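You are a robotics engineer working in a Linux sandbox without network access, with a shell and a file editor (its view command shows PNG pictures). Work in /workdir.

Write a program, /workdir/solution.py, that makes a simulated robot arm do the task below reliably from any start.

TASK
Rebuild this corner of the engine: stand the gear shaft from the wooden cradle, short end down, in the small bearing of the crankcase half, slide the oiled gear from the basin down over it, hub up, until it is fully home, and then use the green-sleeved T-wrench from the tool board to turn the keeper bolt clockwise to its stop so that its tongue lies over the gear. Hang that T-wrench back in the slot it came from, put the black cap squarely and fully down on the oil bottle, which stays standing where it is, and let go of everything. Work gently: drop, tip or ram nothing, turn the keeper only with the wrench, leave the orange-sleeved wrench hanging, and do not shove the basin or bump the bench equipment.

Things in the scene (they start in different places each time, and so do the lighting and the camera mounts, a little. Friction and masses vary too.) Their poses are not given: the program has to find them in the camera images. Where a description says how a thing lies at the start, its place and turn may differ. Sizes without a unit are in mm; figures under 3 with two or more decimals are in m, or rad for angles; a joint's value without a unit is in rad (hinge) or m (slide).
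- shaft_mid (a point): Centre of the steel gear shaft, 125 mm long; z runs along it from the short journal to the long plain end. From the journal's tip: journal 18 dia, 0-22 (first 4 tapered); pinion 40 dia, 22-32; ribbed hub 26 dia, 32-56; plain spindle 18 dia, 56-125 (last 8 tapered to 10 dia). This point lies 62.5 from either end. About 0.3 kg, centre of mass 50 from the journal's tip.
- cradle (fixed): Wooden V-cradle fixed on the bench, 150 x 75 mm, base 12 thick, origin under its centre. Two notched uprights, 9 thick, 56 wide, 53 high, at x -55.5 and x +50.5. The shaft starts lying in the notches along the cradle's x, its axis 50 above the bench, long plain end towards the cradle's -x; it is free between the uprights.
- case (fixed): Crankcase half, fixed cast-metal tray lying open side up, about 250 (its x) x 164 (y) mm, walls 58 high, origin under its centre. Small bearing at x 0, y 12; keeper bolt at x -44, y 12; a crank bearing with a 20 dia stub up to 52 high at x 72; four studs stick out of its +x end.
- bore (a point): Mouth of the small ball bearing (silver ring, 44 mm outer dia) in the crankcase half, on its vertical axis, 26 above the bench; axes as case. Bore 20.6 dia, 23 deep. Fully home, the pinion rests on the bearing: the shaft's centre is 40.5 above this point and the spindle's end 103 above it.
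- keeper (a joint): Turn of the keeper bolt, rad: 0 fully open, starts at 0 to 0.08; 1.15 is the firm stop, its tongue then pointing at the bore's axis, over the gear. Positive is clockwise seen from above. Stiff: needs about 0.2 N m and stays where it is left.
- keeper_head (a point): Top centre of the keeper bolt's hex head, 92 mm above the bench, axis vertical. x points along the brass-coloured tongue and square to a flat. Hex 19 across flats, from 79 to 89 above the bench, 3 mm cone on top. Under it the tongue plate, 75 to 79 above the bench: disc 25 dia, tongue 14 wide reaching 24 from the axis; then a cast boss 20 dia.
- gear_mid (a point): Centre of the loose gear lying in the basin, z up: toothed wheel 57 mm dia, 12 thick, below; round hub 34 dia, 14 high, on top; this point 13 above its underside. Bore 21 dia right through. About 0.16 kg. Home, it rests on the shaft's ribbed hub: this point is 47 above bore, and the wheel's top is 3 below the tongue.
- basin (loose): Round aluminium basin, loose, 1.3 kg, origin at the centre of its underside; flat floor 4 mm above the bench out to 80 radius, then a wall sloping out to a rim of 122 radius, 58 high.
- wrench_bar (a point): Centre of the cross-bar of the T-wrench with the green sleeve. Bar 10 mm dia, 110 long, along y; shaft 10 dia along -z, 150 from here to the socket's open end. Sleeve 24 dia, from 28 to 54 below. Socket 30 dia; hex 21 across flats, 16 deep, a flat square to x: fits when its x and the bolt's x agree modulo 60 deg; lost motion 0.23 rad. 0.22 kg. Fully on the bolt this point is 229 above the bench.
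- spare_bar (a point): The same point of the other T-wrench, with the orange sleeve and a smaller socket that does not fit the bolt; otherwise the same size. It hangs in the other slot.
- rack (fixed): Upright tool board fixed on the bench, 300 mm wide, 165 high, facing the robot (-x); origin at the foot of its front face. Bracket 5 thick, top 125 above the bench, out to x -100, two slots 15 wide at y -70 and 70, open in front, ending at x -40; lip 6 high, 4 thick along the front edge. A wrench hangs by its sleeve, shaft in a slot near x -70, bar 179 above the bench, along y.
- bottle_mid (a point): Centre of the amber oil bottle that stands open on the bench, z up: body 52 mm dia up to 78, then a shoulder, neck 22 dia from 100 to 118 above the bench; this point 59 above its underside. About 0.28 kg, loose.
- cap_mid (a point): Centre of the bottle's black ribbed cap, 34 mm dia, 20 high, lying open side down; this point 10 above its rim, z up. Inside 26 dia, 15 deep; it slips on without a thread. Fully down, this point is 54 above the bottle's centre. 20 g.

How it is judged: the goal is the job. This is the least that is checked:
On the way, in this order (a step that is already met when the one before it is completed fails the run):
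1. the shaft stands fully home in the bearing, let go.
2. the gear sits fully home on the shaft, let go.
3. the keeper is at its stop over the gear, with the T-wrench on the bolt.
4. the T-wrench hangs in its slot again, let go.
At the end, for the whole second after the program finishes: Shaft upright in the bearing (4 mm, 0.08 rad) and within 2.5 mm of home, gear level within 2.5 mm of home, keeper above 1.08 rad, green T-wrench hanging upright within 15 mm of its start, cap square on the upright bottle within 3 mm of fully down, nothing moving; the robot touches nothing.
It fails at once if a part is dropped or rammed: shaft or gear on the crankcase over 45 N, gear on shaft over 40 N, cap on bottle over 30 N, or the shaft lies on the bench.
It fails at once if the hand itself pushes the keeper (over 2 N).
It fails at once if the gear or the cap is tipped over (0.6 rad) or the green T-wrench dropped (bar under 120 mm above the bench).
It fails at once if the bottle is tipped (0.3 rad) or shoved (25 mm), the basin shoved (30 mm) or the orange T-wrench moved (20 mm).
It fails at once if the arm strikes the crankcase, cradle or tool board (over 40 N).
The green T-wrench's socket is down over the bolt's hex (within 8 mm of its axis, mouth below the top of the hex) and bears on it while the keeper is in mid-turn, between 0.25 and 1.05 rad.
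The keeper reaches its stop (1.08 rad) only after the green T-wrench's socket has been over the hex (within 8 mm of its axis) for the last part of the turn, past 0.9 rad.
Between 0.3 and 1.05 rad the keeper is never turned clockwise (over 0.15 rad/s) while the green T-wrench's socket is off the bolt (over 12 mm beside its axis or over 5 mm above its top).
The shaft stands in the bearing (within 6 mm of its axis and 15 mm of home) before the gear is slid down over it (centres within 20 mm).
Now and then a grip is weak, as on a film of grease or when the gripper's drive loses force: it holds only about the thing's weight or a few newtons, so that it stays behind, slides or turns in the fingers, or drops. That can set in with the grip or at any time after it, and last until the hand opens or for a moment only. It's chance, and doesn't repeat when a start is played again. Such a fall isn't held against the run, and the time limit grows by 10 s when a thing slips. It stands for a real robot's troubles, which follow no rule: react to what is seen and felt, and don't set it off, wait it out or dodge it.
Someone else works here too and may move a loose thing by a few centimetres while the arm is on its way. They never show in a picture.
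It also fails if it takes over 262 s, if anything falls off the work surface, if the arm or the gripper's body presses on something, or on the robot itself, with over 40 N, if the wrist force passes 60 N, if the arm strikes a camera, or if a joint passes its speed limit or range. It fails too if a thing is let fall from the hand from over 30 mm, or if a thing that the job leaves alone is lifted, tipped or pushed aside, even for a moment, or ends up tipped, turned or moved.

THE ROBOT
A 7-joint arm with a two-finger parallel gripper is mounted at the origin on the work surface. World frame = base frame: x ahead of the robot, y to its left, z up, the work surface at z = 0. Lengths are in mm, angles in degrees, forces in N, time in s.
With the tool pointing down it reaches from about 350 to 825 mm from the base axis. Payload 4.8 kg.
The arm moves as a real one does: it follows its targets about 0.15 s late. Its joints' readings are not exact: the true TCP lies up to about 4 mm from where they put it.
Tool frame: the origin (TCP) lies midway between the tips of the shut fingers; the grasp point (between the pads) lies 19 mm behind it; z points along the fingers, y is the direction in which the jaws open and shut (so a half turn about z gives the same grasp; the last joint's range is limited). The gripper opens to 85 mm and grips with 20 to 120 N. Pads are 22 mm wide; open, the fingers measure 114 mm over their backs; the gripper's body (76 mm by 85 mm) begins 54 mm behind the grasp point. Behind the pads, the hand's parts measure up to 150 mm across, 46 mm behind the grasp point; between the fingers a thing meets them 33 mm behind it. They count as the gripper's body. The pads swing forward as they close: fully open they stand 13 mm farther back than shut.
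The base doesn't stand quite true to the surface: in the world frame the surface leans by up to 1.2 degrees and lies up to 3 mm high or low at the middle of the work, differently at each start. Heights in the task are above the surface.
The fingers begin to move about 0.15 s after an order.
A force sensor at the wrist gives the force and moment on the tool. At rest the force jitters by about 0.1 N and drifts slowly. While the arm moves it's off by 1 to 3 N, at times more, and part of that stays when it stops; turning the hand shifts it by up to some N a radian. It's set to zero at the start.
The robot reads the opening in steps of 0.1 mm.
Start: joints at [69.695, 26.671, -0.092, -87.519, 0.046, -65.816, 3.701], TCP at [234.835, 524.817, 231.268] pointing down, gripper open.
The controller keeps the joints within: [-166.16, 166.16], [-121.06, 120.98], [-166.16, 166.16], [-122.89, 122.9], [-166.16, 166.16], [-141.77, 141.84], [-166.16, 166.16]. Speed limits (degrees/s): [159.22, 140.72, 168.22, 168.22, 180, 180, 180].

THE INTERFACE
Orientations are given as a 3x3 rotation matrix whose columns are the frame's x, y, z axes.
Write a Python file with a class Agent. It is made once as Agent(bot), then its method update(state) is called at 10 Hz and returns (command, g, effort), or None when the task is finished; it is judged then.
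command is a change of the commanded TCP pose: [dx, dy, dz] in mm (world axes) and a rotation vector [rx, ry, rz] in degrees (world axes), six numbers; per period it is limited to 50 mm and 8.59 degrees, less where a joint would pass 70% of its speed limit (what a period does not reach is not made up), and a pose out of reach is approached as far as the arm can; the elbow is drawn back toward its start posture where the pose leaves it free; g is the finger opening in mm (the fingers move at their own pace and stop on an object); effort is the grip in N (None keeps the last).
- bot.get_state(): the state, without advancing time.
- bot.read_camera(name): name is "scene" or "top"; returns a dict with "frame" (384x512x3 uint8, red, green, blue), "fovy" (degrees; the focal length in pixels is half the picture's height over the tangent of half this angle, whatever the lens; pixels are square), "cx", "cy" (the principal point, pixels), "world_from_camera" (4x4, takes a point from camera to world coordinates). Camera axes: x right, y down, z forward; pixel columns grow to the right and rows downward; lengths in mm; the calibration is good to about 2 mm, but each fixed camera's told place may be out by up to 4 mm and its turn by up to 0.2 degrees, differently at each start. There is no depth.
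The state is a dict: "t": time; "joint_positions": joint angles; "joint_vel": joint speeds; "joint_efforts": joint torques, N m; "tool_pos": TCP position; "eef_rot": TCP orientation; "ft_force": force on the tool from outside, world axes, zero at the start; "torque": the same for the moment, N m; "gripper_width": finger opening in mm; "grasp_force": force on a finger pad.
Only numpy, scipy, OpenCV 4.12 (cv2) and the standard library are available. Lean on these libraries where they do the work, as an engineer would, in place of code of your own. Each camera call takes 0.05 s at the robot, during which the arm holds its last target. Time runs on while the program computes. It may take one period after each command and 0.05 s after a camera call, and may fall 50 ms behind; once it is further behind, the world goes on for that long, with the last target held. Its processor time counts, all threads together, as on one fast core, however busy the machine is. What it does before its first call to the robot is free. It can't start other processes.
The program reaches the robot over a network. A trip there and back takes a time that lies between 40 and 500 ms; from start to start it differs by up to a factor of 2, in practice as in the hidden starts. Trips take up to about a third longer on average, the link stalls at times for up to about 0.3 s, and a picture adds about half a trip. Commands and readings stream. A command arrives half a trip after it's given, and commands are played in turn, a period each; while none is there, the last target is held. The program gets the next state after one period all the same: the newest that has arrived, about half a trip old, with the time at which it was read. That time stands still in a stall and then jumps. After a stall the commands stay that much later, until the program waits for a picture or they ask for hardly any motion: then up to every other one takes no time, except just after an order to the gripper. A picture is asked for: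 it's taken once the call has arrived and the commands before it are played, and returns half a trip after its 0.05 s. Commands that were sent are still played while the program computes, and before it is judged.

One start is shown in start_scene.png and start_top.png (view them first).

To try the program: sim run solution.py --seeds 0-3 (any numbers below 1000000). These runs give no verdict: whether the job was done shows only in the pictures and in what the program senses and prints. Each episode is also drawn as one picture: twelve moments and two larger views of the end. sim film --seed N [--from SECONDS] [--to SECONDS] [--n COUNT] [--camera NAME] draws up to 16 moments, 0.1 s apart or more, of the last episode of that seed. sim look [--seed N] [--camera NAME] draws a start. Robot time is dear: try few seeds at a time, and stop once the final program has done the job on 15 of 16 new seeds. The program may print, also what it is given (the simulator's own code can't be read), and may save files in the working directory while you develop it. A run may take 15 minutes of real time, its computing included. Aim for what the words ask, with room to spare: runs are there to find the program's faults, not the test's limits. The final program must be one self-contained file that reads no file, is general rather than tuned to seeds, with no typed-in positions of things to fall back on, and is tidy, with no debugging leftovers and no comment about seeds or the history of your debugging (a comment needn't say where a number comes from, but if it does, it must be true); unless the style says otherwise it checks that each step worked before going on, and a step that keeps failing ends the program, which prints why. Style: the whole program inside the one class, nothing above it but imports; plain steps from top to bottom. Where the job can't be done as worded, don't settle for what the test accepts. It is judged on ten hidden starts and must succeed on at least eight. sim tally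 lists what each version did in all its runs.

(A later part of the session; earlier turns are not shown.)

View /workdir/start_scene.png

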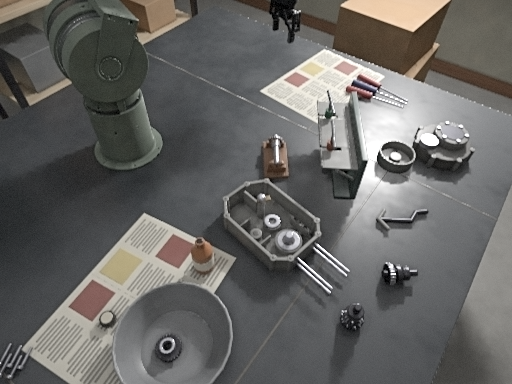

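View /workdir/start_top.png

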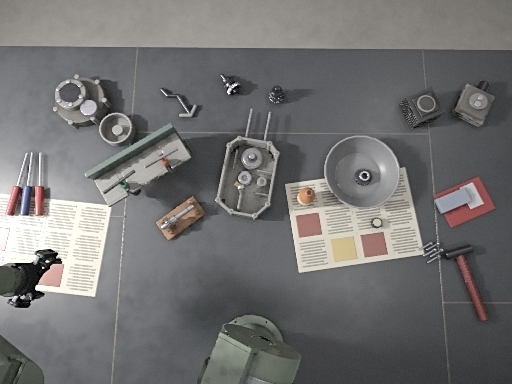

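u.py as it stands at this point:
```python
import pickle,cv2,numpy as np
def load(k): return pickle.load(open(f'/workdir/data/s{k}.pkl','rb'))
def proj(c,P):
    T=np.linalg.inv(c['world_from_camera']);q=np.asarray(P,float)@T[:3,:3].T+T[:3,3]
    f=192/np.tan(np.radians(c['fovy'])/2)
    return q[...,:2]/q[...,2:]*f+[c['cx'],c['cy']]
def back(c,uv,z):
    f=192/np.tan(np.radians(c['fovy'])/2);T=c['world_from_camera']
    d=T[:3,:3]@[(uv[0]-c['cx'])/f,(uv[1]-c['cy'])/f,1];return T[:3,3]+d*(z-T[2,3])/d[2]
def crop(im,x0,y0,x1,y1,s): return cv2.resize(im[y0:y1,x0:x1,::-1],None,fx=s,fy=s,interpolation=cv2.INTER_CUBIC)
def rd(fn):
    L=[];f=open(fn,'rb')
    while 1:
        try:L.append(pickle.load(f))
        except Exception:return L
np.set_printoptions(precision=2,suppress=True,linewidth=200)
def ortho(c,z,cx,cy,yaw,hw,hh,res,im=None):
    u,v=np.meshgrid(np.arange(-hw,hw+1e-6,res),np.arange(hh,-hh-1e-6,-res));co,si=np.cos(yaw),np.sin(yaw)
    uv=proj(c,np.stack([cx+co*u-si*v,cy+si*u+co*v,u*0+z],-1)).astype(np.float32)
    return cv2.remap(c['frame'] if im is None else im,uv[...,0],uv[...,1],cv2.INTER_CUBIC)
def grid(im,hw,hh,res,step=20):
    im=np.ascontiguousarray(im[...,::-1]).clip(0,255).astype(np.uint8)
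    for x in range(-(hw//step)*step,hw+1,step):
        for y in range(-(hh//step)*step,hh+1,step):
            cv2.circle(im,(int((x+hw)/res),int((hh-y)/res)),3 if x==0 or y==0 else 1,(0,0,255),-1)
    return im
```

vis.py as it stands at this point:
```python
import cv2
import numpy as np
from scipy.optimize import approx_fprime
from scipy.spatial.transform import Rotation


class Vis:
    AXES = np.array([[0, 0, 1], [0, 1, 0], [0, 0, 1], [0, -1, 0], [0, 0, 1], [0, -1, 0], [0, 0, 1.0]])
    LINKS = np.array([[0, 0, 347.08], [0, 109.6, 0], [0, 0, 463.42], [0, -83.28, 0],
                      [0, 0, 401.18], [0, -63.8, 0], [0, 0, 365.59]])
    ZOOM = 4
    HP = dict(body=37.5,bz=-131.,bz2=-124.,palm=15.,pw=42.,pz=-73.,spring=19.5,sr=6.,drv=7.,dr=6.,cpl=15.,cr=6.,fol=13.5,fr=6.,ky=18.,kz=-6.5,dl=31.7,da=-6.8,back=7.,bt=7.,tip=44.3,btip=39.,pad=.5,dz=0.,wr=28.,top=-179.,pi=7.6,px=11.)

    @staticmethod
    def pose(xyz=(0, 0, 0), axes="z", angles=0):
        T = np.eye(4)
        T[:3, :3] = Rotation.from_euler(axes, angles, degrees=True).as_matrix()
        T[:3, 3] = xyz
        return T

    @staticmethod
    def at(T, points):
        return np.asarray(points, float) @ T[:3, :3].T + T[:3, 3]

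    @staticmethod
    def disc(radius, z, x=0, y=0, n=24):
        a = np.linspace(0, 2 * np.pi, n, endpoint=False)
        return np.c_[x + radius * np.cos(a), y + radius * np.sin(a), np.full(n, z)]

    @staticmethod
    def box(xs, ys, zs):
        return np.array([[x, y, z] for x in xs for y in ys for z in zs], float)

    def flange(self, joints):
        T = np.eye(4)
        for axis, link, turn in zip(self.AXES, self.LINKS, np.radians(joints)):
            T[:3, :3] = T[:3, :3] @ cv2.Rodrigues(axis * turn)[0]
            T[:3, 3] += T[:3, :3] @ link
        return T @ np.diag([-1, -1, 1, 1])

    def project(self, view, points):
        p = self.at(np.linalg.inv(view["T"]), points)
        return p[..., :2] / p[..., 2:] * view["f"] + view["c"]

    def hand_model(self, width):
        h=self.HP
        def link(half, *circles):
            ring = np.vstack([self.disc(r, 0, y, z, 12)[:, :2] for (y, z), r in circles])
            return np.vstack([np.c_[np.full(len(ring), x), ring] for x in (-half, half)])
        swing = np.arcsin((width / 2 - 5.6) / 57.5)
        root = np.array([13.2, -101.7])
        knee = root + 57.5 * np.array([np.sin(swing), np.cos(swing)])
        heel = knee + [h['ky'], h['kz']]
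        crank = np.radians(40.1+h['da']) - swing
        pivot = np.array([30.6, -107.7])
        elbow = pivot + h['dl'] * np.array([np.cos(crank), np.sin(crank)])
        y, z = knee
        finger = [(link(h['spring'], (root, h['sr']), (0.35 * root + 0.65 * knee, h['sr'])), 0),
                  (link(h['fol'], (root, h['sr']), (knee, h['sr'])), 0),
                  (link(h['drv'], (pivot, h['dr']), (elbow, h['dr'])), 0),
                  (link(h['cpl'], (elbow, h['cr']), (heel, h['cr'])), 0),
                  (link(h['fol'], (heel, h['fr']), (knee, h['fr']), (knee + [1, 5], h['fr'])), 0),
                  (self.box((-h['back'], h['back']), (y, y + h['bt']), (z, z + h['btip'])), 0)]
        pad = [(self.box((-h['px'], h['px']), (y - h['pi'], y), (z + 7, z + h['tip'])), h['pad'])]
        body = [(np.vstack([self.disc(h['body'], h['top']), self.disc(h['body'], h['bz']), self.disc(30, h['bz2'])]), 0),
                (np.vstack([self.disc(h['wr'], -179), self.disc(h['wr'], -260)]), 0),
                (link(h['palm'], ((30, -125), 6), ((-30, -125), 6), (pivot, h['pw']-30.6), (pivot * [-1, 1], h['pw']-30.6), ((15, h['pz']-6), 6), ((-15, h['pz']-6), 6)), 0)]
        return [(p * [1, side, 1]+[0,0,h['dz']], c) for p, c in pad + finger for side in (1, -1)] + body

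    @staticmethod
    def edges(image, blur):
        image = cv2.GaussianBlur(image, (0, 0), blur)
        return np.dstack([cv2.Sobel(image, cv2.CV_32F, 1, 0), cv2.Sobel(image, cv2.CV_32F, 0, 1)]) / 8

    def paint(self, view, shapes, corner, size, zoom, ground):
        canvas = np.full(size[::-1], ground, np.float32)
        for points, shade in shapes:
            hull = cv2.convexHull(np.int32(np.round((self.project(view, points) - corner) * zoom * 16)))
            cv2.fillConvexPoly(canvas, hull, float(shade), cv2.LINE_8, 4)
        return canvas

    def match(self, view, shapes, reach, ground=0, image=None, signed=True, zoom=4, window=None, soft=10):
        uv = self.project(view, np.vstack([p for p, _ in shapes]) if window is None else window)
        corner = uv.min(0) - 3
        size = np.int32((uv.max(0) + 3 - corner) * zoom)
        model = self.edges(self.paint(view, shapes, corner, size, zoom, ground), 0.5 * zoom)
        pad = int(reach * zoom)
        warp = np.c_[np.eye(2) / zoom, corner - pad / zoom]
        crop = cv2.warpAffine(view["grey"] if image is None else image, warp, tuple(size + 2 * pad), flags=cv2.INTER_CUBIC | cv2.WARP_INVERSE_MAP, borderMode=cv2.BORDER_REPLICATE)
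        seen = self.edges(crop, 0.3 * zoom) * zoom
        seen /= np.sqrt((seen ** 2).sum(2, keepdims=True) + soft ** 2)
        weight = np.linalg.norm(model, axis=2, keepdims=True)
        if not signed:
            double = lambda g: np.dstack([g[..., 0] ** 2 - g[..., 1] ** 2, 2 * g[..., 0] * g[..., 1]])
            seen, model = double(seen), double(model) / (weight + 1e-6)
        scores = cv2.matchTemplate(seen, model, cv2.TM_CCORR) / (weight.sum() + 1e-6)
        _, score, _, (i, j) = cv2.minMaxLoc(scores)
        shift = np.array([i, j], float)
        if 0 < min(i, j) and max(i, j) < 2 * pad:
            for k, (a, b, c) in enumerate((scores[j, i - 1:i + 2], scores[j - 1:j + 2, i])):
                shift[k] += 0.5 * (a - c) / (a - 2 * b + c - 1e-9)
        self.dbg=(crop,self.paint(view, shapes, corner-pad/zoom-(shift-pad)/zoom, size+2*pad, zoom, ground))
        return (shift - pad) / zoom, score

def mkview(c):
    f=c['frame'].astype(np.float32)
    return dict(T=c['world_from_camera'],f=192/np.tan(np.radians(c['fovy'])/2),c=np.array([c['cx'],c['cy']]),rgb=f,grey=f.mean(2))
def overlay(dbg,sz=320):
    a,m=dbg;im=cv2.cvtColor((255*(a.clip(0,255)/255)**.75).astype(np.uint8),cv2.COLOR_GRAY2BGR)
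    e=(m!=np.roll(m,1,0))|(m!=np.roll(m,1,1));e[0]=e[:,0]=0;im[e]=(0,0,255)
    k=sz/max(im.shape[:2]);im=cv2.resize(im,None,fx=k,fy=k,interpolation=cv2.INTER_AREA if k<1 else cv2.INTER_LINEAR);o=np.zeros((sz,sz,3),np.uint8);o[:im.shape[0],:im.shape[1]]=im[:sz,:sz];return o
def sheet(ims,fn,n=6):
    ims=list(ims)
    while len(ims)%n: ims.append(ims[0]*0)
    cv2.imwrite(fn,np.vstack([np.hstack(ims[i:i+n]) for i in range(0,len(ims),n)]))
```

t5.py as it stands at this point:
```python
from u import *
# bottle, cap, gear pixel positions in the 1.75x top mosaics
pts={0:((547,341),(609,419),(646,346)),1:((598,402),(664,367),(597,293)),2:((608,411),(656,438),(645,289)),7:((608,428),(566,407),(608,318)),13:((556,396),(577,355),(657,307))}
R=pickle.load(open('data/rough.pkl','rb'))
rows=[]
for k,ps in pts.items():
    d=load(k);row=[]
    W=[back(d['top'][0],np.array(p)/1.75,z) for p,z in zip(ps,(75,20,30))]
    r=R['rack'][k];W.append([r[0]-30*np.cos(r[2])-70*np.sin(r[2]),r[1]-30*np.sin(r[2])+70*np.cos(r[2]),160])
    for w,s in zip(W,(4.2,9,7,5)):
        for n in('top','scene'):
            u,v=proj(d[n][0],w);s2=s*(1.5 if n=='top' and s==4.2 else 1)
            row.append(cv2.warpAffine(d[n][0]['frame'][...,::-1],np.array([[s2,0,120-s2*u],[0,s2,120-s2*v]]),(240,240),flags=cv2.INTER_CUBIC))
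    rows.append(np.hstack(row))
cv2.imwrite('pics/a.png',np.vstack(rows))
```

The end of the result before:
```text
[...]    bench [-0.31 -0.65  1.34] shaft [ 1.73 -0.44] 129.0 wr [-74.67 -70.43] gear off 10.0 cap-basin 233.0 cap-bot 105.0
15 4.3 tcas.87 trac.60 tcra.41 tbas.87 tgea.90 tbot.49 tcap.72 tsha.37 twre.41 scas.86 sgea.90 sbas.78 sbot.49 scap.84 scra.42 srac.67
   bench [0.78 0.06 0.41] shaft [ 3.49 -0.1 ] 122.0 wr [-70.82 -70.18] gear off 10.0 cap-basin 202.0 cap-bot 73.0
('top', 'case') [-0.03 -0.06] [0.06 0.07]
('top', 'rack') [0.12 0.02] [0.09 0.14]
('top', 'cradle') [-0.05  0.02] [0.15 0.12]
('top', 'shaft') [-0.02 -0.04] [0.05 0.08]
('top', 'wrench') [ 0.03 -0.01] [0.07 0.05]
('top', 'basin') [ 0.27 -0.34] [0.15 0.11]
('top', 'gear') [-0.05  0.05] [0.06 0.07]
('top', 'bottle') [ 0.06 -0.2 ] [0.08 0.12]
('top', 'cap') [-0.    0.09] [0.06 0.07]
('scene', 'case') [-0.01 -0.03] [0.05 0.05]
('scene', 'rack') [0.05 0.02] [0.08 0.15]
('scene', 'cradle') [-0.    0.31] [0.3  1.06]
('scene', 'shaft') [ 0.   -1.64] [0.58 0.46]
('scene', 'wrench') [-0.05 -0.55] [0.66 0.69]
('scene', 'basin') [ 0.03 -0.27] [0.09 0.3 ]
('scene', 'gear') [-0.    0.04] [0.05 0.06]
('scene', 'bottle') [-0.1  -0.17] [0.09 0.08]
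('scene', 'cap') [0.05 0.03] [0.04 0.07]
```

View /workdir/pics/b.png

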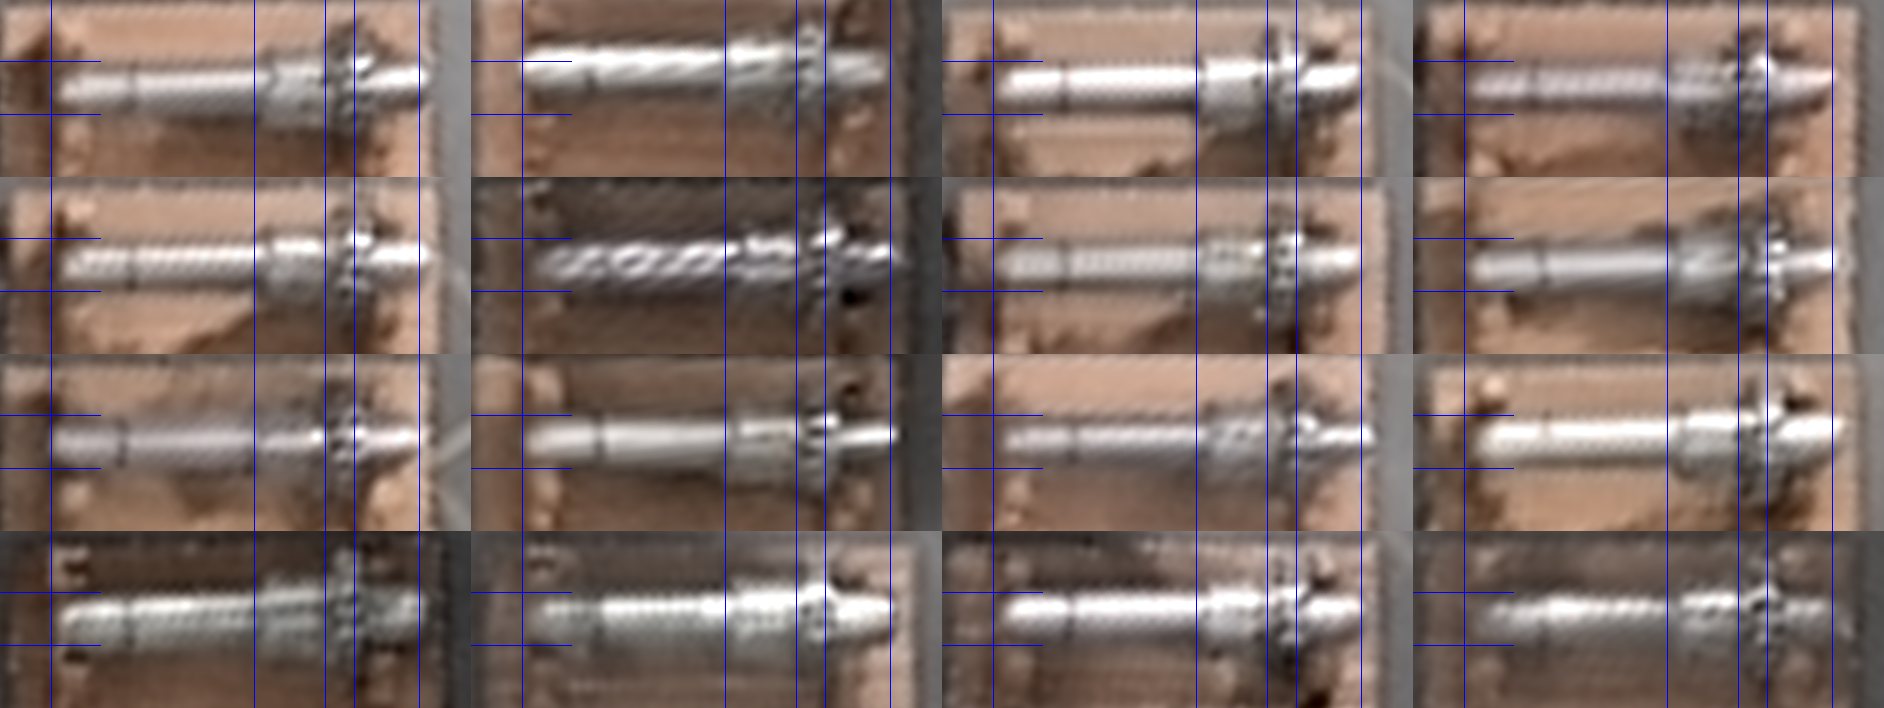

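```bash
cd /workdir; python3 - <<'E'
s=open('p1.txt').read()
# cradle and shaft are one model; hand frame has z pointing back up the fingers
s=s.replace('''"cradle": slice(28, 31), "shaft": slice(31, 34),
            "wrench": slice(34, 37), "basin": slice(37, 40), "gear": slice(40, 43),
            "bottle": slice(43, 46), "cap": slice(46, 49)}''','''"cradle": slice(28, 31), "wrench": slice(31, 34),
            "basin": slice(34, 37), "gear": slice(37, 40), "bottle": slice(40, 43), "cap": slice(43, 46)}''')
s=s.replace("np.zeros(49)","np.zeros(46)").replace("[0.0] * 27","[0.0] * 24").replace(''' "shaft": ((0, 0, 50), 0.15, 0.5),''','').replace('((0, 0, 12), 0.25, 0.3)','((0, 0, 30), 0.2, 0.3)')
a=s.index('        # The cradle looks the same');b=s.index('    def open_bench')
s=s[:a]+'''        rack = self.x[self.SLOT["rack"]]
        slots = self.at(self.nudge((0, 0, rack[2]), (*rack[:2], 0)), [(-70, -70, 0), (-70, 70, 0)])
        self.choose(top, "wrench", [(*slot[:2], rack[2]) for slot in slots])
        self.align(top, "wrench", 6)
        if not self.sight(top, "wrench"):
            raise self.Failure("the green wrench is not to be seen")
        self.sight_hand(top)
        for name in ("case", "gear", "cap", "bottle", "basin", "rack"):
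            self.sight(scene, name)

'''+s[b:]
a=s.index('        # Small round things have');b=s.index('        if len(headings) > 1:')
s=s[:a]+'''        # Small round things have look-alikes and the cradle's base is the same from both ends,
        # so several guesses get a closer look.
        guesses = []
        for _ in range(1 if allowed is None else 5):
            i, j = cv2.minMaxLoc(best)[3]
            guesses.append((*plan[j, i], headings[np.argmax([score[j, i] for score in scores])]))
            cv2.circle(best, (i, j), 8, -1, -1)
        if name == "cradle":
            guesses = [(*guesses[0][:2], guesses[0][2] + turn + nudge) for turn in (0, 180) for nudge in (-4, 0, 4)]
        self.choose(top, name, guesses)
'''+s[b:]
s=s.replace('''    def align(self''','''    def choose(self, view, name, guesses):
        """Start a thing's estimate from the guess that fits the picture best."""
        def fit(guess):
            self.reset(name, guess)
            return self.match_thing(view, name, 3)[1]
        self.reset(name, max(guesses, key=fit))

    def align(self''')
s=s.replace('"cradle", range(0, 180, 10)','"cradle", range(0, 180, 6)')
a=s.index('        if name == "cradle":\n            base');b=s.index('        if name == "wrench":\n            sleeve')
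s=s[:a]+'''        if name == "cradle":
            base = [(box((-75, 75), (-37.5, 37.5), [12]), 1)]
            shaft = self.placed(self.pose((63.5, 0, 50), "y", -90), self.shaft_model())
            return [("amber", True, base), ("grey", False, base), ("amber", True, shaft), ("grey", False, shaft)]
'''+s[b:]
s=s.replace("pose @ np.diag([-1, -1, 1, 1])]","pose @ np.diag([-1, 1, -1, 1])]").replace("self.disc(38, -160)","self.disc(38, 160)").replace("(0, 0, -70)","(0, 0, 70)")
s=s.replace('''"""The true pose of the TCP."""''','''"""The hand's true pose: origin at the TCP, y across the jaws, z back along the fingers."""''')
a=s.index('        swing = np.arcsin');b=s.index('    # ------------------------------------------------------------------ geometry')
s=s[:a]+'''        swing = np.arcsin((width / 2 - 5.6) / 57.5)
        root, pivot = np.array([13.2, 101.7]), np.array([30.6, 107.7])
        knee = root + 57.5 * np.array([np.sin(swing), -np.cos(swing)])
        elbow = pivot + 31.7 * np.array([np.cos(swing - 0.648), np.sin(swing - 0.648)])
        heel = knee + (18, 6)
        y, z = knee
        finger = [(self.box((-8, 8), (y - 8, y), (z - 43.4, z - 7)), -0.5),
                  (self.box((-6.5, 6.5), (y, y + 5.5), (z - 37, z)), -1),
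                  (link(16, 6, root, 0.35 * root + 0.65 * knee), -1), (link(10, 6, root, knee), -1),
                  (link(4, 4.5, pivot, elbow), -1), (link(11.5, 6, elbow, heel), -1),
                  (link(10, 2.3, heel, knee, knee + (1, -5)), -1)]
        palm = link(7.5, 6, *[(side * y, z) for side in (-1, 1) for y, z in ((30, 125), (36, 111), (36, 104), (15, 77.5))])
        body = np.vstack([self.disc(30, 125), self.drum(36, 127.7, 174)])
        return ([(points * (1, side, 1), shade) for points, shade in finger for side in (-1, 1)]
                + [(palm, -1), (body, -1), (self.drum(29.5, 174, 260), -1)])

'''+s[b:]
s=s.replace("as convex shapes in the tool frame","as convex shapes in the hand's frame")
s=s.replace('''        self.state = self.aim = self.start_joints = None
''','''        self.state = self.start_joints = None
        self.aim = None        # where the commands sent so far will bring the hand
        self.rest = None       # the wrist's force and moment at the last standstill in free air
        self.held = None       # the part in the hand, and its pose there
''')
open('p1.txt','w').write(s)
E
cat > p2.txt <<'E'
    def update(self, state):
        self.state = state
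        try:
            return next(self.steps), self.opening, self.effort
        except StopIteration:
            return None
        except self.Failure as why:
            print(f"Stopped at {state['t']:.0f} s: {why}")
            return None

    # ------------------------------------------------------------------ the job

    def job(self):
        self.start_joints = self.state["joint_positions"]
        self.survey()
        self.aim = self.hand()
        yield from self.show_hand()
        yield from self.stand_shaft()
        yield from self.fit_gear()
        yield from self.close_keeper()
        yield from self.cap_bottle()
        print(f"Job done at {self.state['t']:.0f} s")

    def show_hand(self):
        """Lean the hand where both cameras see it broadside, to tie them to the arm."""
        self.opening = 40
        yield from self.travel(self.pose((390, 290, 215), "ZY", (120, 30)))
        yield from self.look("scene", "top")

    def stand_shaft(self):
        lying = self.pose((63.5, 0, 50), "y", -90)
        grasp, azimuth = self.plan_shaft(lying)
        self.opening = 32
        yield from self.travel(self.frame("cradle") @ grasp @ self.pose((0, 0, 80)))
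        yield from self.look("scene")
        yield from self.move(self.frame("cradle") @ grasp @ self.pose((0, 0, 25)), speed=100)
        yield from self.feel(self.frame("cradle") @ grasp, lead=10)
        yield from self.look()
        yield from self.grip("shaft", self.frame("cradle") @ lying, 17.5)
        yield from self.move(self.raised(self.aim, 15), speed=60)
        yield from self.move(self.aim @ self.pose((0, 0, 80)), speed=150)

        def home():
            return self.frame("case") @ self.pose((0, 12, 4), "z", azimuth)
        yield from self.travel(self.carrying(home(), 55))
        yield from self.look("scene", "top")
        yield from self.move(self.carrying(home(), 28), speed=60)
        yield from self.look("scene", "top")
        yield from self.insert(home(), entry=22, overshoot=3)
        yield from self.let_go(28)
        yield from self.move(self.aim @ self.pose((0, 0, 60)), speed=100)
        yield from self.move(self.raised(self.aim, 40))

    def plan_shaft(self, lying):
        """The grasp on the lying shaft, and the side of the case from which the hand then stands it up.

        The hand leans along the shaft, so that it still points downward after the quarter turn,
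        and rolls about the shaft as far as it must to keep clear of the tool board.
        """
        cradle, shaft = self.frame("cradle"), self.filled(self.shaft_model())
        options = []
        for lean in (45, 38, 31, 24):
            for roll in range(-50, 11, 10):
                grasp = self.pose((-21, 0, 50), "XY", (roll, -lean)) @ self.pose((0, 0, -13))
                hand, held = cradle @ grasp, np.linalg.inv(grasp) @ lying
                lifted = self.raised(hand, 15)
                path = [hand @ self.pose((0, 0, back)) for back in (0, 30, 80)] + [lifted, self.raised(hand @ self.pose((0, 0, 80)), 50)]
                room = min(self.clearance(path, self.hand_points(32), ["rack", "wrench", "case"]),
                           self.clearance([lifted @ self.pose((0, 0, back)) @ held for back in (40, 80)], shaft, ["rack", "wrench"]),
                           self.clearance([hand], self.hand_points(32), ["cradle"]) + 8)
                options.append((min(room, 18) - abs(roll) / 25 - abs(lean - 40) / 10, grasp, held))
        for _, grasp, held in sorted(options, key=lambda option: -option[0]):
            if self.reachable(cradle @ grasp):
                for azimuth in (105, 115, 95, 125, 85):
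                    if self.reachable(self.frame("case") @ self.pose((0, 12, 4), "z", azimuth) @ np.linalg.inv(held)):
                        return grasp, azimuth
        raise self.Failure("the shaft cannot be reached")

    def fit_gear(self):
        heading = -20
        turn = self.x[self.SLOT["case"]][2] + heading
        yield from self.pick_upright("gear", turn, opening=50, hover=50, grasp=19, width=33.5)

        def home():
            return self.frame("case") @ self.pose((0.4, 12, 56), "z", heading)
        yield from self.travel(self.carrying(home(), 85))
        yield from self.look("scene")
        yield from self.insert(home(), entry=69, overshoot=1.5)
        yield from self.let_go(44)
        yield from self.move(self.raised(self.aim, 75), speed=120)

    def close_keeper(self):
        self.opening = 36

        def hanging():
            return self.frame("wrench") @ self.pose(angles=90)
        yield from self.travel(hanging() @ self.pose((0, 0, 205)))
        yield from self.look("scene")
        yield from self.feel(hanging() @ self.pose((0, 0, 158)), lead=12)
        yield from self.look()
        yield from self.grip("wrench", hanging(), 9.5)
        slot = self.aim
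        lifted = self.raised(slot, 35)
        outside = self.pose(-60 * self.frame("rack")[:3, 0]) @ lifted
        yield from self.move(lifted, speed=80)
        yield from self.move(outside, speed=80)

        # A flat of the socket is square to the jaws; the bolt's is square to the tongue.
        flat = np.degrees(1.15 - 0.04) - 90
        heading = flat + 60 * round((30 - flat - self.x[self.SLOT["case"]][2]) / 60)

        def home():
            return self.frame("case") @ self.pose((-44, 12, 50), "z", heading)
        yield from self.travel(self.carrying(home(), 60))
        yield from self.look("scene")
        yield from self.move(self.carrying(home(), 19), speed=80)
        yield from self.look("scene")
        yield from self.insert(home(), entry=13, overshoot=-1.5)
        yield from self.turn_keeper()
        yield from self.move(self.raised(self.aim, 60), speed=80)

        yield from self.travel(outside)
        yield from self.look("scene")
        yield from self.move(outside)
        yield from self.feel(lifted, lead=15)
        yield from self.feel(self.raised(slot, 5), lead=15)
        yield from self.feel(self.raised(slot, 0.5), lead=3)
        yield from self.look()
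        yield from self.let_go(36)
        yield from self.move(self.raised(self.aim, 50), speed=120)

    def turn_keeper(self):
        start, turned = self.aim, 0
        axis = self.hand() @ self.held[1]
        first = self.hand()
        while True:
            seen = -Rotation.from_matrix((self.hand() @ np.linalg.inv(first))[:3, :3]).as_rotvec(degrees=True)[2]
            torque = self.state["torque"][2] - self.rest[5]
            if seen > 55 and torque > 0.5 or seen > 85:
                break
            turned = min(turned + 2.5, seen + np.clip(64 - seen, 2.5, 15))
            yield self.command(axis @ self.pose(angles=-turned) @ np.linalg.inv(axis) @ start)
        print("turned", seen, torque)
        yield from self.move(axis @ self.pose(angles=-seen + 7) @ np.linalg.inv(axis) @ start)
        yield from self.pause(5)

    def cap_bottle(self):
        toward_camera = self.camera(self.scene)[:2, 3] - self.frame("cap")[:2, 3]
        facing = np.degrees(np.arctan2(toward_camera[1], toward_camera[0]))

        def merit(turn):
            grasp = self.frame("cap") @ self.pose((0, 0, 6), "z", turn)
            return min(self.clearance([grasp], self.hand_points(50), ["basin", "bottle", "case"]), 20) - abs(turn - facing) / 20
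        turn = max(facing + np.arange(-90, 90, 10), key=merit)
        yield from self.pick_upright("cap", turn, opening=50, hover=42, grasp=6, width=33.5)

        def home():
            return self.frame("bottle") @ self.pose((0, 0, 103), "z", turn)
        yield from self.travel(self.carrying(home(), 60))
        view, = yield from self.look("scene")
        self.sight(view, "bottle")
        yield from self.move(self.carrying(home(), 21), speed=80)
        yield from self.look("scene")
        yield from self.insert(home(), entry=15, overshoot=-1)
        yield from self.let_go(50)
        yield from self.move(self.raised(self.aim, 70), speed=120)
        yield from self.look("scene", "top")

    # ------------------------------------------------------------------ taking and placing

    def pick_upright(self, name, turn, opening, hover, grasp, width):
        self.opening = opening
        yield from self.travel(self.frame(name) @ self.pose((0, 0, hover), "z", turn))
        view, = yield from self.look("scene")
        self.sight(view, name)
        yield from self.move(self.frame(name) @ self.pose((0, 0, hover - 10), "z", turn))
        yield from self.feel(self.frame(name) @ self.pose((0, 0, grasp), "z", turn), lead=6)
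        yield from self.look()
        yield from self.grip(name, self.frame(name) @ self.pose(angles=turn), width)
        yield from self.move(self.raised(self.aim, 20), speed=60)

    def grip(self, name, part, width):
        """Close on a part that lies at the given pose. The jaws centre and square it; the rest stays."""
        yield from self.work_fingers(0)
        inside = np.linalg.inv(self.hand()) @ part
        tilt = np.degrees(np.arctan2(inside[0, 2], inside[2, 2]))
        self.held = name, self.pose((inside[0, 3], 0, inside[2, 3]), "y", tilt)
        print(name, "width", self.state["gripper_width"], inside[:3, 3].round(1), round(tilt, 1), (self.state["ft_force"] - self.rest[:3]).round(1))

    def let_go(self, opening):
        yield from self.work_fingers(opening)
        self.held = None

    def work_fingers(self, opening):
        self.opening = opening
        yield from self.pause(3)
        for _ in range(6):
            before = self.state["gripper_width"]
            self.photograph("scene")
            if abs(self.state["gripper_width"] - before) < 0.3:
                break
            yield from self.pause(1)

    def carrying(self, place, height=0):
        """The hand's pose that puts the held part this high above a place."""
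        return place @ self.pose((0, 0, height)) @ np.linalg.inv(self.held[1])

    def insert(self, home, entry, overshoot):
        """Lower the held part into its place; it begins to engage at the entry height."""
        yield from self.move(self.carrying(home, entry + 5), speed=40)
        reached = True
        for height, lead in ((entry - 7, 2.5), (4, 5), (-overshoot, 2)):
            reached = yield from self.feel(self.carrying(home, height), lead)
            if not reached:
                break
        yield from self.pause(6)
        print("insert", reached, (np.linalg.inv(home) @ self.hand() @ self.held[1])[:3, 3].round(1), (self.state["ft_force"] - self.rest[:3]).round(1))

    # ------------------------------------------------------------------ moving

    def command(self, pose):
        turn = Rotation.from_matrix(pose[:3, :3] @ self.aim[:3, :3].T).as_rotvec(degrees=True)
        shift = pose[:3, 3] - self.aim[:3, 3]
        self.aim = pose
        return np.r_[shift, turn]

    def pause(self, periods):
        for _ in range(periods):
            yield np.zeros(6)

    def look(self, *cameras):
        """Come to rest and take pictures, which also waits for all commands to be played."""
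        yield from self.pause(4)
        views = [self.photograph(camera) for camera in cameras or ["scene"]]
        self.scene = views[0]
        if cameras:
            for view in views:
                self.sight_hand(view)
        self.aim = self.hand()
        self.rest = np.r_[self.state["ft_force"], self.state["torque"]]
        return views

    def between(self, start, end, shares):
        """Poses along a straight line. Lean and heading change separately, and the heading never
        passes through the backward direction, where the last joint would run out of range."""
        def split(pose):
            axis = np.cross((0, 0, 1), pose[:3, 2])
            lean = axis * np.degrees(np.arccos(min(pose[2, 2], 1))) / (np.linalg.norm(axis) + 1e-12)
            level = self.nudge(-lean) @ pose
            return np.r_[pose[:3, 3], lean, np.degrees(np.arctan2(level[1, 0], level[0, 0]))]
        a, b = split(start), split(end)
        return [self.nudge(c[3:6], c[:3]) @ self.nudge((0, 0, c[6])) for c in a + np.outer(shares, b - a)]

    def move(self, goal, speed=300):
        """A smooth straight move; speed is its peak."""
        halves = self.between(self.aim, goal, (0, 0.5, 1))
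        angle = sum(np.degrees(Rotation.from_matrix(a[:3, :3] @ b[:3, :3].T).magnitude()) for a, b in zip(halves, halves[1:]))
        distance = np.linalg.norm(goal[:3, 3] - self.aim[:3, 3])
        seconds = max(1.5 * distance / speed, 1.5 * angle / 60, np.sqrt(distance / 150))
        shares = np.linspace(0, 1, int(seconds * 10) + 3)[1:]
        for pose in self.between(self.aim, goal, shares ** 2 * (3 - 2 * shares)):
            yield self.command(pose)

    def travel(self, goal):
        """Up, across and down, at the least height at which the hand and its load clear everything."""
        points = self.hand_points(max(self.opening, self.state["gripper_width"]))
        things = ["rack", "wrench", "case", "cradle", "basin", "bottle"]
        if self.held:
            points = np.vstack([points, self.at(self.held[1], self.filled(self.solid(self.held[0])))])
            things = [name for name in things if name != self.held[0]]
        for height in range(60, 361, 20):
            start, end = [self.raised(pose, max(0, height - pose[2, 3])) for pose in (self.aim, goal)]
            if self.clearance(self.between(start, end, np.linspace(0, 1, 16)), points[::3], things) > 15:
                break
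        for pose in (start, end, goal):
            if not np.allclose(pose, self.aim):
                yield from self.move(pose)

    def feel(self, goal, lead, limit=5):
        """Creep straight to a pose; False if something is in the way.

        Force readings come late, so the command is never more than lead ahead of where the hand
        was last seen, which bounds the overrun. The path gives way to sideways force.
        """
        start = self.aim
        length = np.linalg.norm(goal[:3, 3] - start[:3, 3])
        direction = (goal[:3, 3] - start[:3, 3]) / (length + 1e-9)
        sent, give = 0, np.zeros(3)
        while sent < length:
            seen = (self.hand()[:3, 3] - start[:3, 3]) @ direction
            force = self.state["ft_force"] - self.rest[:3]
            if -force @ direction > limit:
                yield self.command(self.pose((seen - 0.5 - sent) * direction) @ self.aim)
                return False
            side = force - (force @ direction) * direction
            give += 0.012 * side * max(0, 1 - 2.5 / (np.linalg.norm(side) + 1e-9))
            sent = min(length, sent + lead / 4, max(sent, seen + lead))
            yield self.command(self.pose(give) @ self.between(start, goal, [sent / length])[0])
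        return True

    def raised(self, pose, height):
        return self.pose(self.bench()[:3, 2] * height) @ pose

    # ------------------------------------------------------------------ clearance

    def solid(self, name):
        if name == "shaft":
            return self.shaft_model()
        if name == "wrench":
            return [(self.drum(15, 29, 58), 1), (self.drum(5, 58, 179), 1), (self.box((-55, 55), (-5, 5), (174, 184)), 1)]
        return [(self.drum(28.5, 4, 30) if name == "gear" else self.drum(17, 0, 20), 1)]

    def hand_points(self, width):
        return self.filled(self.hand_model(width))

    @staticmethod
    def filled(shapes):
        """Points on the chords of convex shapes."""
        random, clouds = np.random.default_rng(0), []
        for points, _ in shapes:
            ends = points[random.integers(len(points), size=(2, 150))]
            clouds += [points[::2], ends[0] + random.random((150, 1)) * (ends[1] - ends[0])]
        return np.vstack(clouds)

    def clearance(self, poses, points, things):
        """The least distance between the points, carried through the poses, and the things."""
        green = np.sign(self.at(np.linalg.inv(self.frame("rack")), self.frame("wrench")[:3, 3])[1]) * 70
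        def wrench(x, y):
            return [((x - 8, y - 56, 173), (x + 8, y + 56, 185)), ((x - 16, y - 16, 29), (x + 16, y + 16, 151))]
        boxes = {"rack": [((-100, -147, 119), (0, 147, 131)), ((0, -150, 0), (15, 150, 165))] + wrench(-70, -green),
                 "wrench": wrench(0, 0), "cradle": [((-75, -38, 0), (75, 38, 12)), ((-60, -28, 0), (-51, 28, 53)), ((46, -28, 0), (55, 28, 53))],
                 "case": [((-132, -89, 0), (235, 89, 58)), ((-56, 0, 0), (-32, 24, 92))] + [((-9, 3, 0), (9, 21, 129))] * self.shaft_stands}
        drums = {"basin": (124, 58), "bottle": (26, 120)}
        cloud, least = np.vstack([self.at(pose, points) for pose in poses]), np.inf
        for name in things:
            local = self.at(np.linalg.inv(self.frame(name)), cloud)
            gaps = [np.maximum(low - local, local - high) for low, high in boxes.get(name, [])]
            if name in drums:
                gaps.append(np.c_[np.hypot(local[:, 0], local[:, 1]), local[:, 2]] - drums[name])
            for gap in gaps:
                gap = gap.clip(0)
                least = min(least, np.sqrt(np.einsum("ij,ij->i", gap, gap).min()))
        return least

    def reachable(self, pose):
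        """Whether the arm gets there well inside its joint ranges, with the wrist clear of everything."""
        def misfit(joints):
            reached = self.chain(joints)[-1]
            return np.r_[reached[:3, 3] - pose[:3, 3], 200 * (reached[:3, :3] - pose[:3, :3]).ravel(), 0.02 * (joints - self.start_joints)]
        wrist = self.at(pose, (0, 0, 366))
        guess = np.r_[np.degrees(np.arctan2(wrist[1], wrist[0])), self.start_joints[1:6], -60]
        fit = least_squares(misfit, guess, bounds=(3 - self.JOINT_RANGE, self.JOINT_RANGE - 3), max_nfev=15)
        elbow, forearm_end, wrist, tcp = [link[:3, 3] for link in self.chain(fit.x)[3:]]
        spine = np.vstack([np.linspace(elbow, forearm_end, 8), np.linspace(wrist, 1.6 * forearm_end - 0.6 * wrist, 3), [0.75 * wrist + 0.25 * tcp]])
        self.q = fit.x
        return np.linalg.norm(fit.fun[:12]) < 1 and self.clearance([np.eye(4)], spine, ["rack", "wrench", "case", "bottle"]) > 80

E
sed -i 's/        self.held = None       # the part in the hand, and its pose there/&\n        self.shaft_stands = False/' p1.txt
sed -i 's/^        yield from self.let_go(28)/&\n        self.shaft_stands = True/' p2.txt
cat > build.py <<'E'
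open('solution.py','w').write(open('p1.txt').read().replace('#STEPS\n',open('p2.txt').read()))
E
python3 build.py
cat > t8.py <<'E'
from u import *
import time
from solution import Agent
cv2.setNumThreads(1)
class Bot:
    def __init__(s,d): s.d=d
    def read_camera(s,n): return s.d[n][0]
    def get_state(s): return s.d['st']
R=pickle.load(open('data/rough.pkl','rb'))
from scipy.spatial.transform import Rotation as Ro
for k in range(16):
    d=load(k);A=Agent(Bot(d));A.start_joints=d['st']['joint_positions'];t=time.process_time();A.survey();t1=time.process_time()
    ly=A.pose((63.5,0,50),'y',-90)
    try:g,az=A.plan_shaft(ly)
    except A.Failure as e: print(k,e);continue
    t2=time.process_time();q2=A.q;H=A.frame('cradle')@g;A.reachable(H);P=A.hand_points(32)
    print(k,round(t1-t,1),round(t2-t1,1),A.x[28:31].round(),round(A.x[30]-np.degrees(R['cradle'][k][2]),1),'wr',round(A.x[33]-A.x[27],1),Ro.from_matrix(g[:3,:3]).as_euler('XYZ',degrees=True)[:2],az,round(A.clearance([H],P,['rack','wrench'])),round(A.clearance([H],P,['cradle'])),A.q.round(),q2.round())
E
python3 t8.py
```

```text
0 5.8 1.0 [355. 305. 125.] -0.3 wr 5.6 [ -0. -38.] 115 82 13 [  -6.   38.   27. -112.   28.  -48. -128.] [ 48.  55. -14. -98. -40. -60. -35.]
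1 5.7 0.9 [453. 187. 104.] -0.9 wr -3.9 [ -0. -38.] 105 56 13 [ -20.   40.   23. -108.   30.  -49. -126.] [  66.   62.  -38. -119.  -38.  -27.  -39.]
2 5.8 0.9 [332. 360. 140.] -0.3 wr 3.3 [ -0. -38.] 105 81 13 [  -0.   42.   35. -108.   17.  -51. -123.] [  52.   61.  -36. -116.  -45.  -28.  -34.]
3 5.4 0.9 [480. 184. 124.] 0.1 wr 5.1 [ -0. -38.] 105 40 13 [ -23.   47.   36.  -97.   10.  -62. -122.] [  41.   55.  -17. -101.  -39.  -57.  -35.]
4 5.4 1.0 [434. 359. 129.] 0.5 wr 2.9 [ -0. -38.] 105 40 13 [  -4.   46.   34.  -97.   17.  -55. -117.] [  42.   55.  -20. -106.  -40.  -51.  -35.]
5 5.5 0.8 [507. 243. 107.] 0.6 wr 5.4 [-20. -31.] 105 27 9 [ -27.   36.   41. -120.   33.  -23. -137.] [  73.   69.  -41. -120.  -41.  -25.  -31.]
6 5.1 1.1 [459. 256. 136.] 1.1 wr 5.5 [-30. -31.] 105 19 7 [ -37.   43.   54. -120.   19.  -31. -153.] [  84.   85.  -52. -120.   -2.  -10.  -65.]
7 5.4 0.8 [414. 221. 103.] -1.1 wr -1.4 [ -0. -38.] 105 66 13 [ -13.   38.   19. -113.   38.  -46. -131.] [  49.   55.  -21. -107.  -49.  -46.  -35.]
8 5.0 1.0 [457. 363. 124.] -0.5 wr 5.0 [-30. -31.] 105 17 7 [ -18.   40.   44. -120.   45.  -19. -159.] [  83.   86.  -53. -120.    0.   -7.  -70.]
9 5.1 0.7 [478. 241.  93.] -1.5 wr -0.0 [ -0. -38.] 105 77 13 [ -14.   39.   22. -110.   40.  -40. -122.] [  47.   55.  -21. -106.  -50.  -46.  -36.]
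10 5.2 0.9 [383. 321. 117.] -0.0 wr 1.2 [ -0. -38.] 115 41 13 [  -6.   39.   27. -111.   31.  -45. -124.] [  44.   55.  -19. -102.  -46.  -50.  -37.]
11 5.2 0.7 [439. 301. 130.] 0.4 wr 4.4 [-20. -24.] 105 22 12 [ -13.   34.   38. -120.   23.  -25. -136.] [  60.   72.  -38. -118.  -57.  -32.  -16.]
12 4.6 0.9 [469. 298. 131.] -1.7 wr 5.4 [-20. -24.] 105 17 12 [ -19.   36.   47. -120.    9.  -24. -124.] [  61.   64.  -19. -103.  -52.  -59.  -23.]
13 5.4 0.9 [514. 298. 137.] -1.2 wr 1.1 [-40. -24.] 105 16 9 [ -35.   46.   57. -120.   23.  -18. -160.] [  73.   98.  -55. -120.   27.   13.  -97.]
14 4.7 0.8 [476. 339. 129.] -0.8 wr 4.9 [-30. -24.] 85 32 11 [ -16.   37.   42. -120.   37.  -16. -154.] [  78.   99.  -55. -120.   15.   -4.  -75.]
15 4.4 0.6 [477. 273. 121.] -0.3 wr 0.9 [-20. -31.] 105 18 9 [ -27.   38.   47. -118.   21.  -28. -134.] [  55.   58.  -21. -107.  -51.  -51.  -28.]
```

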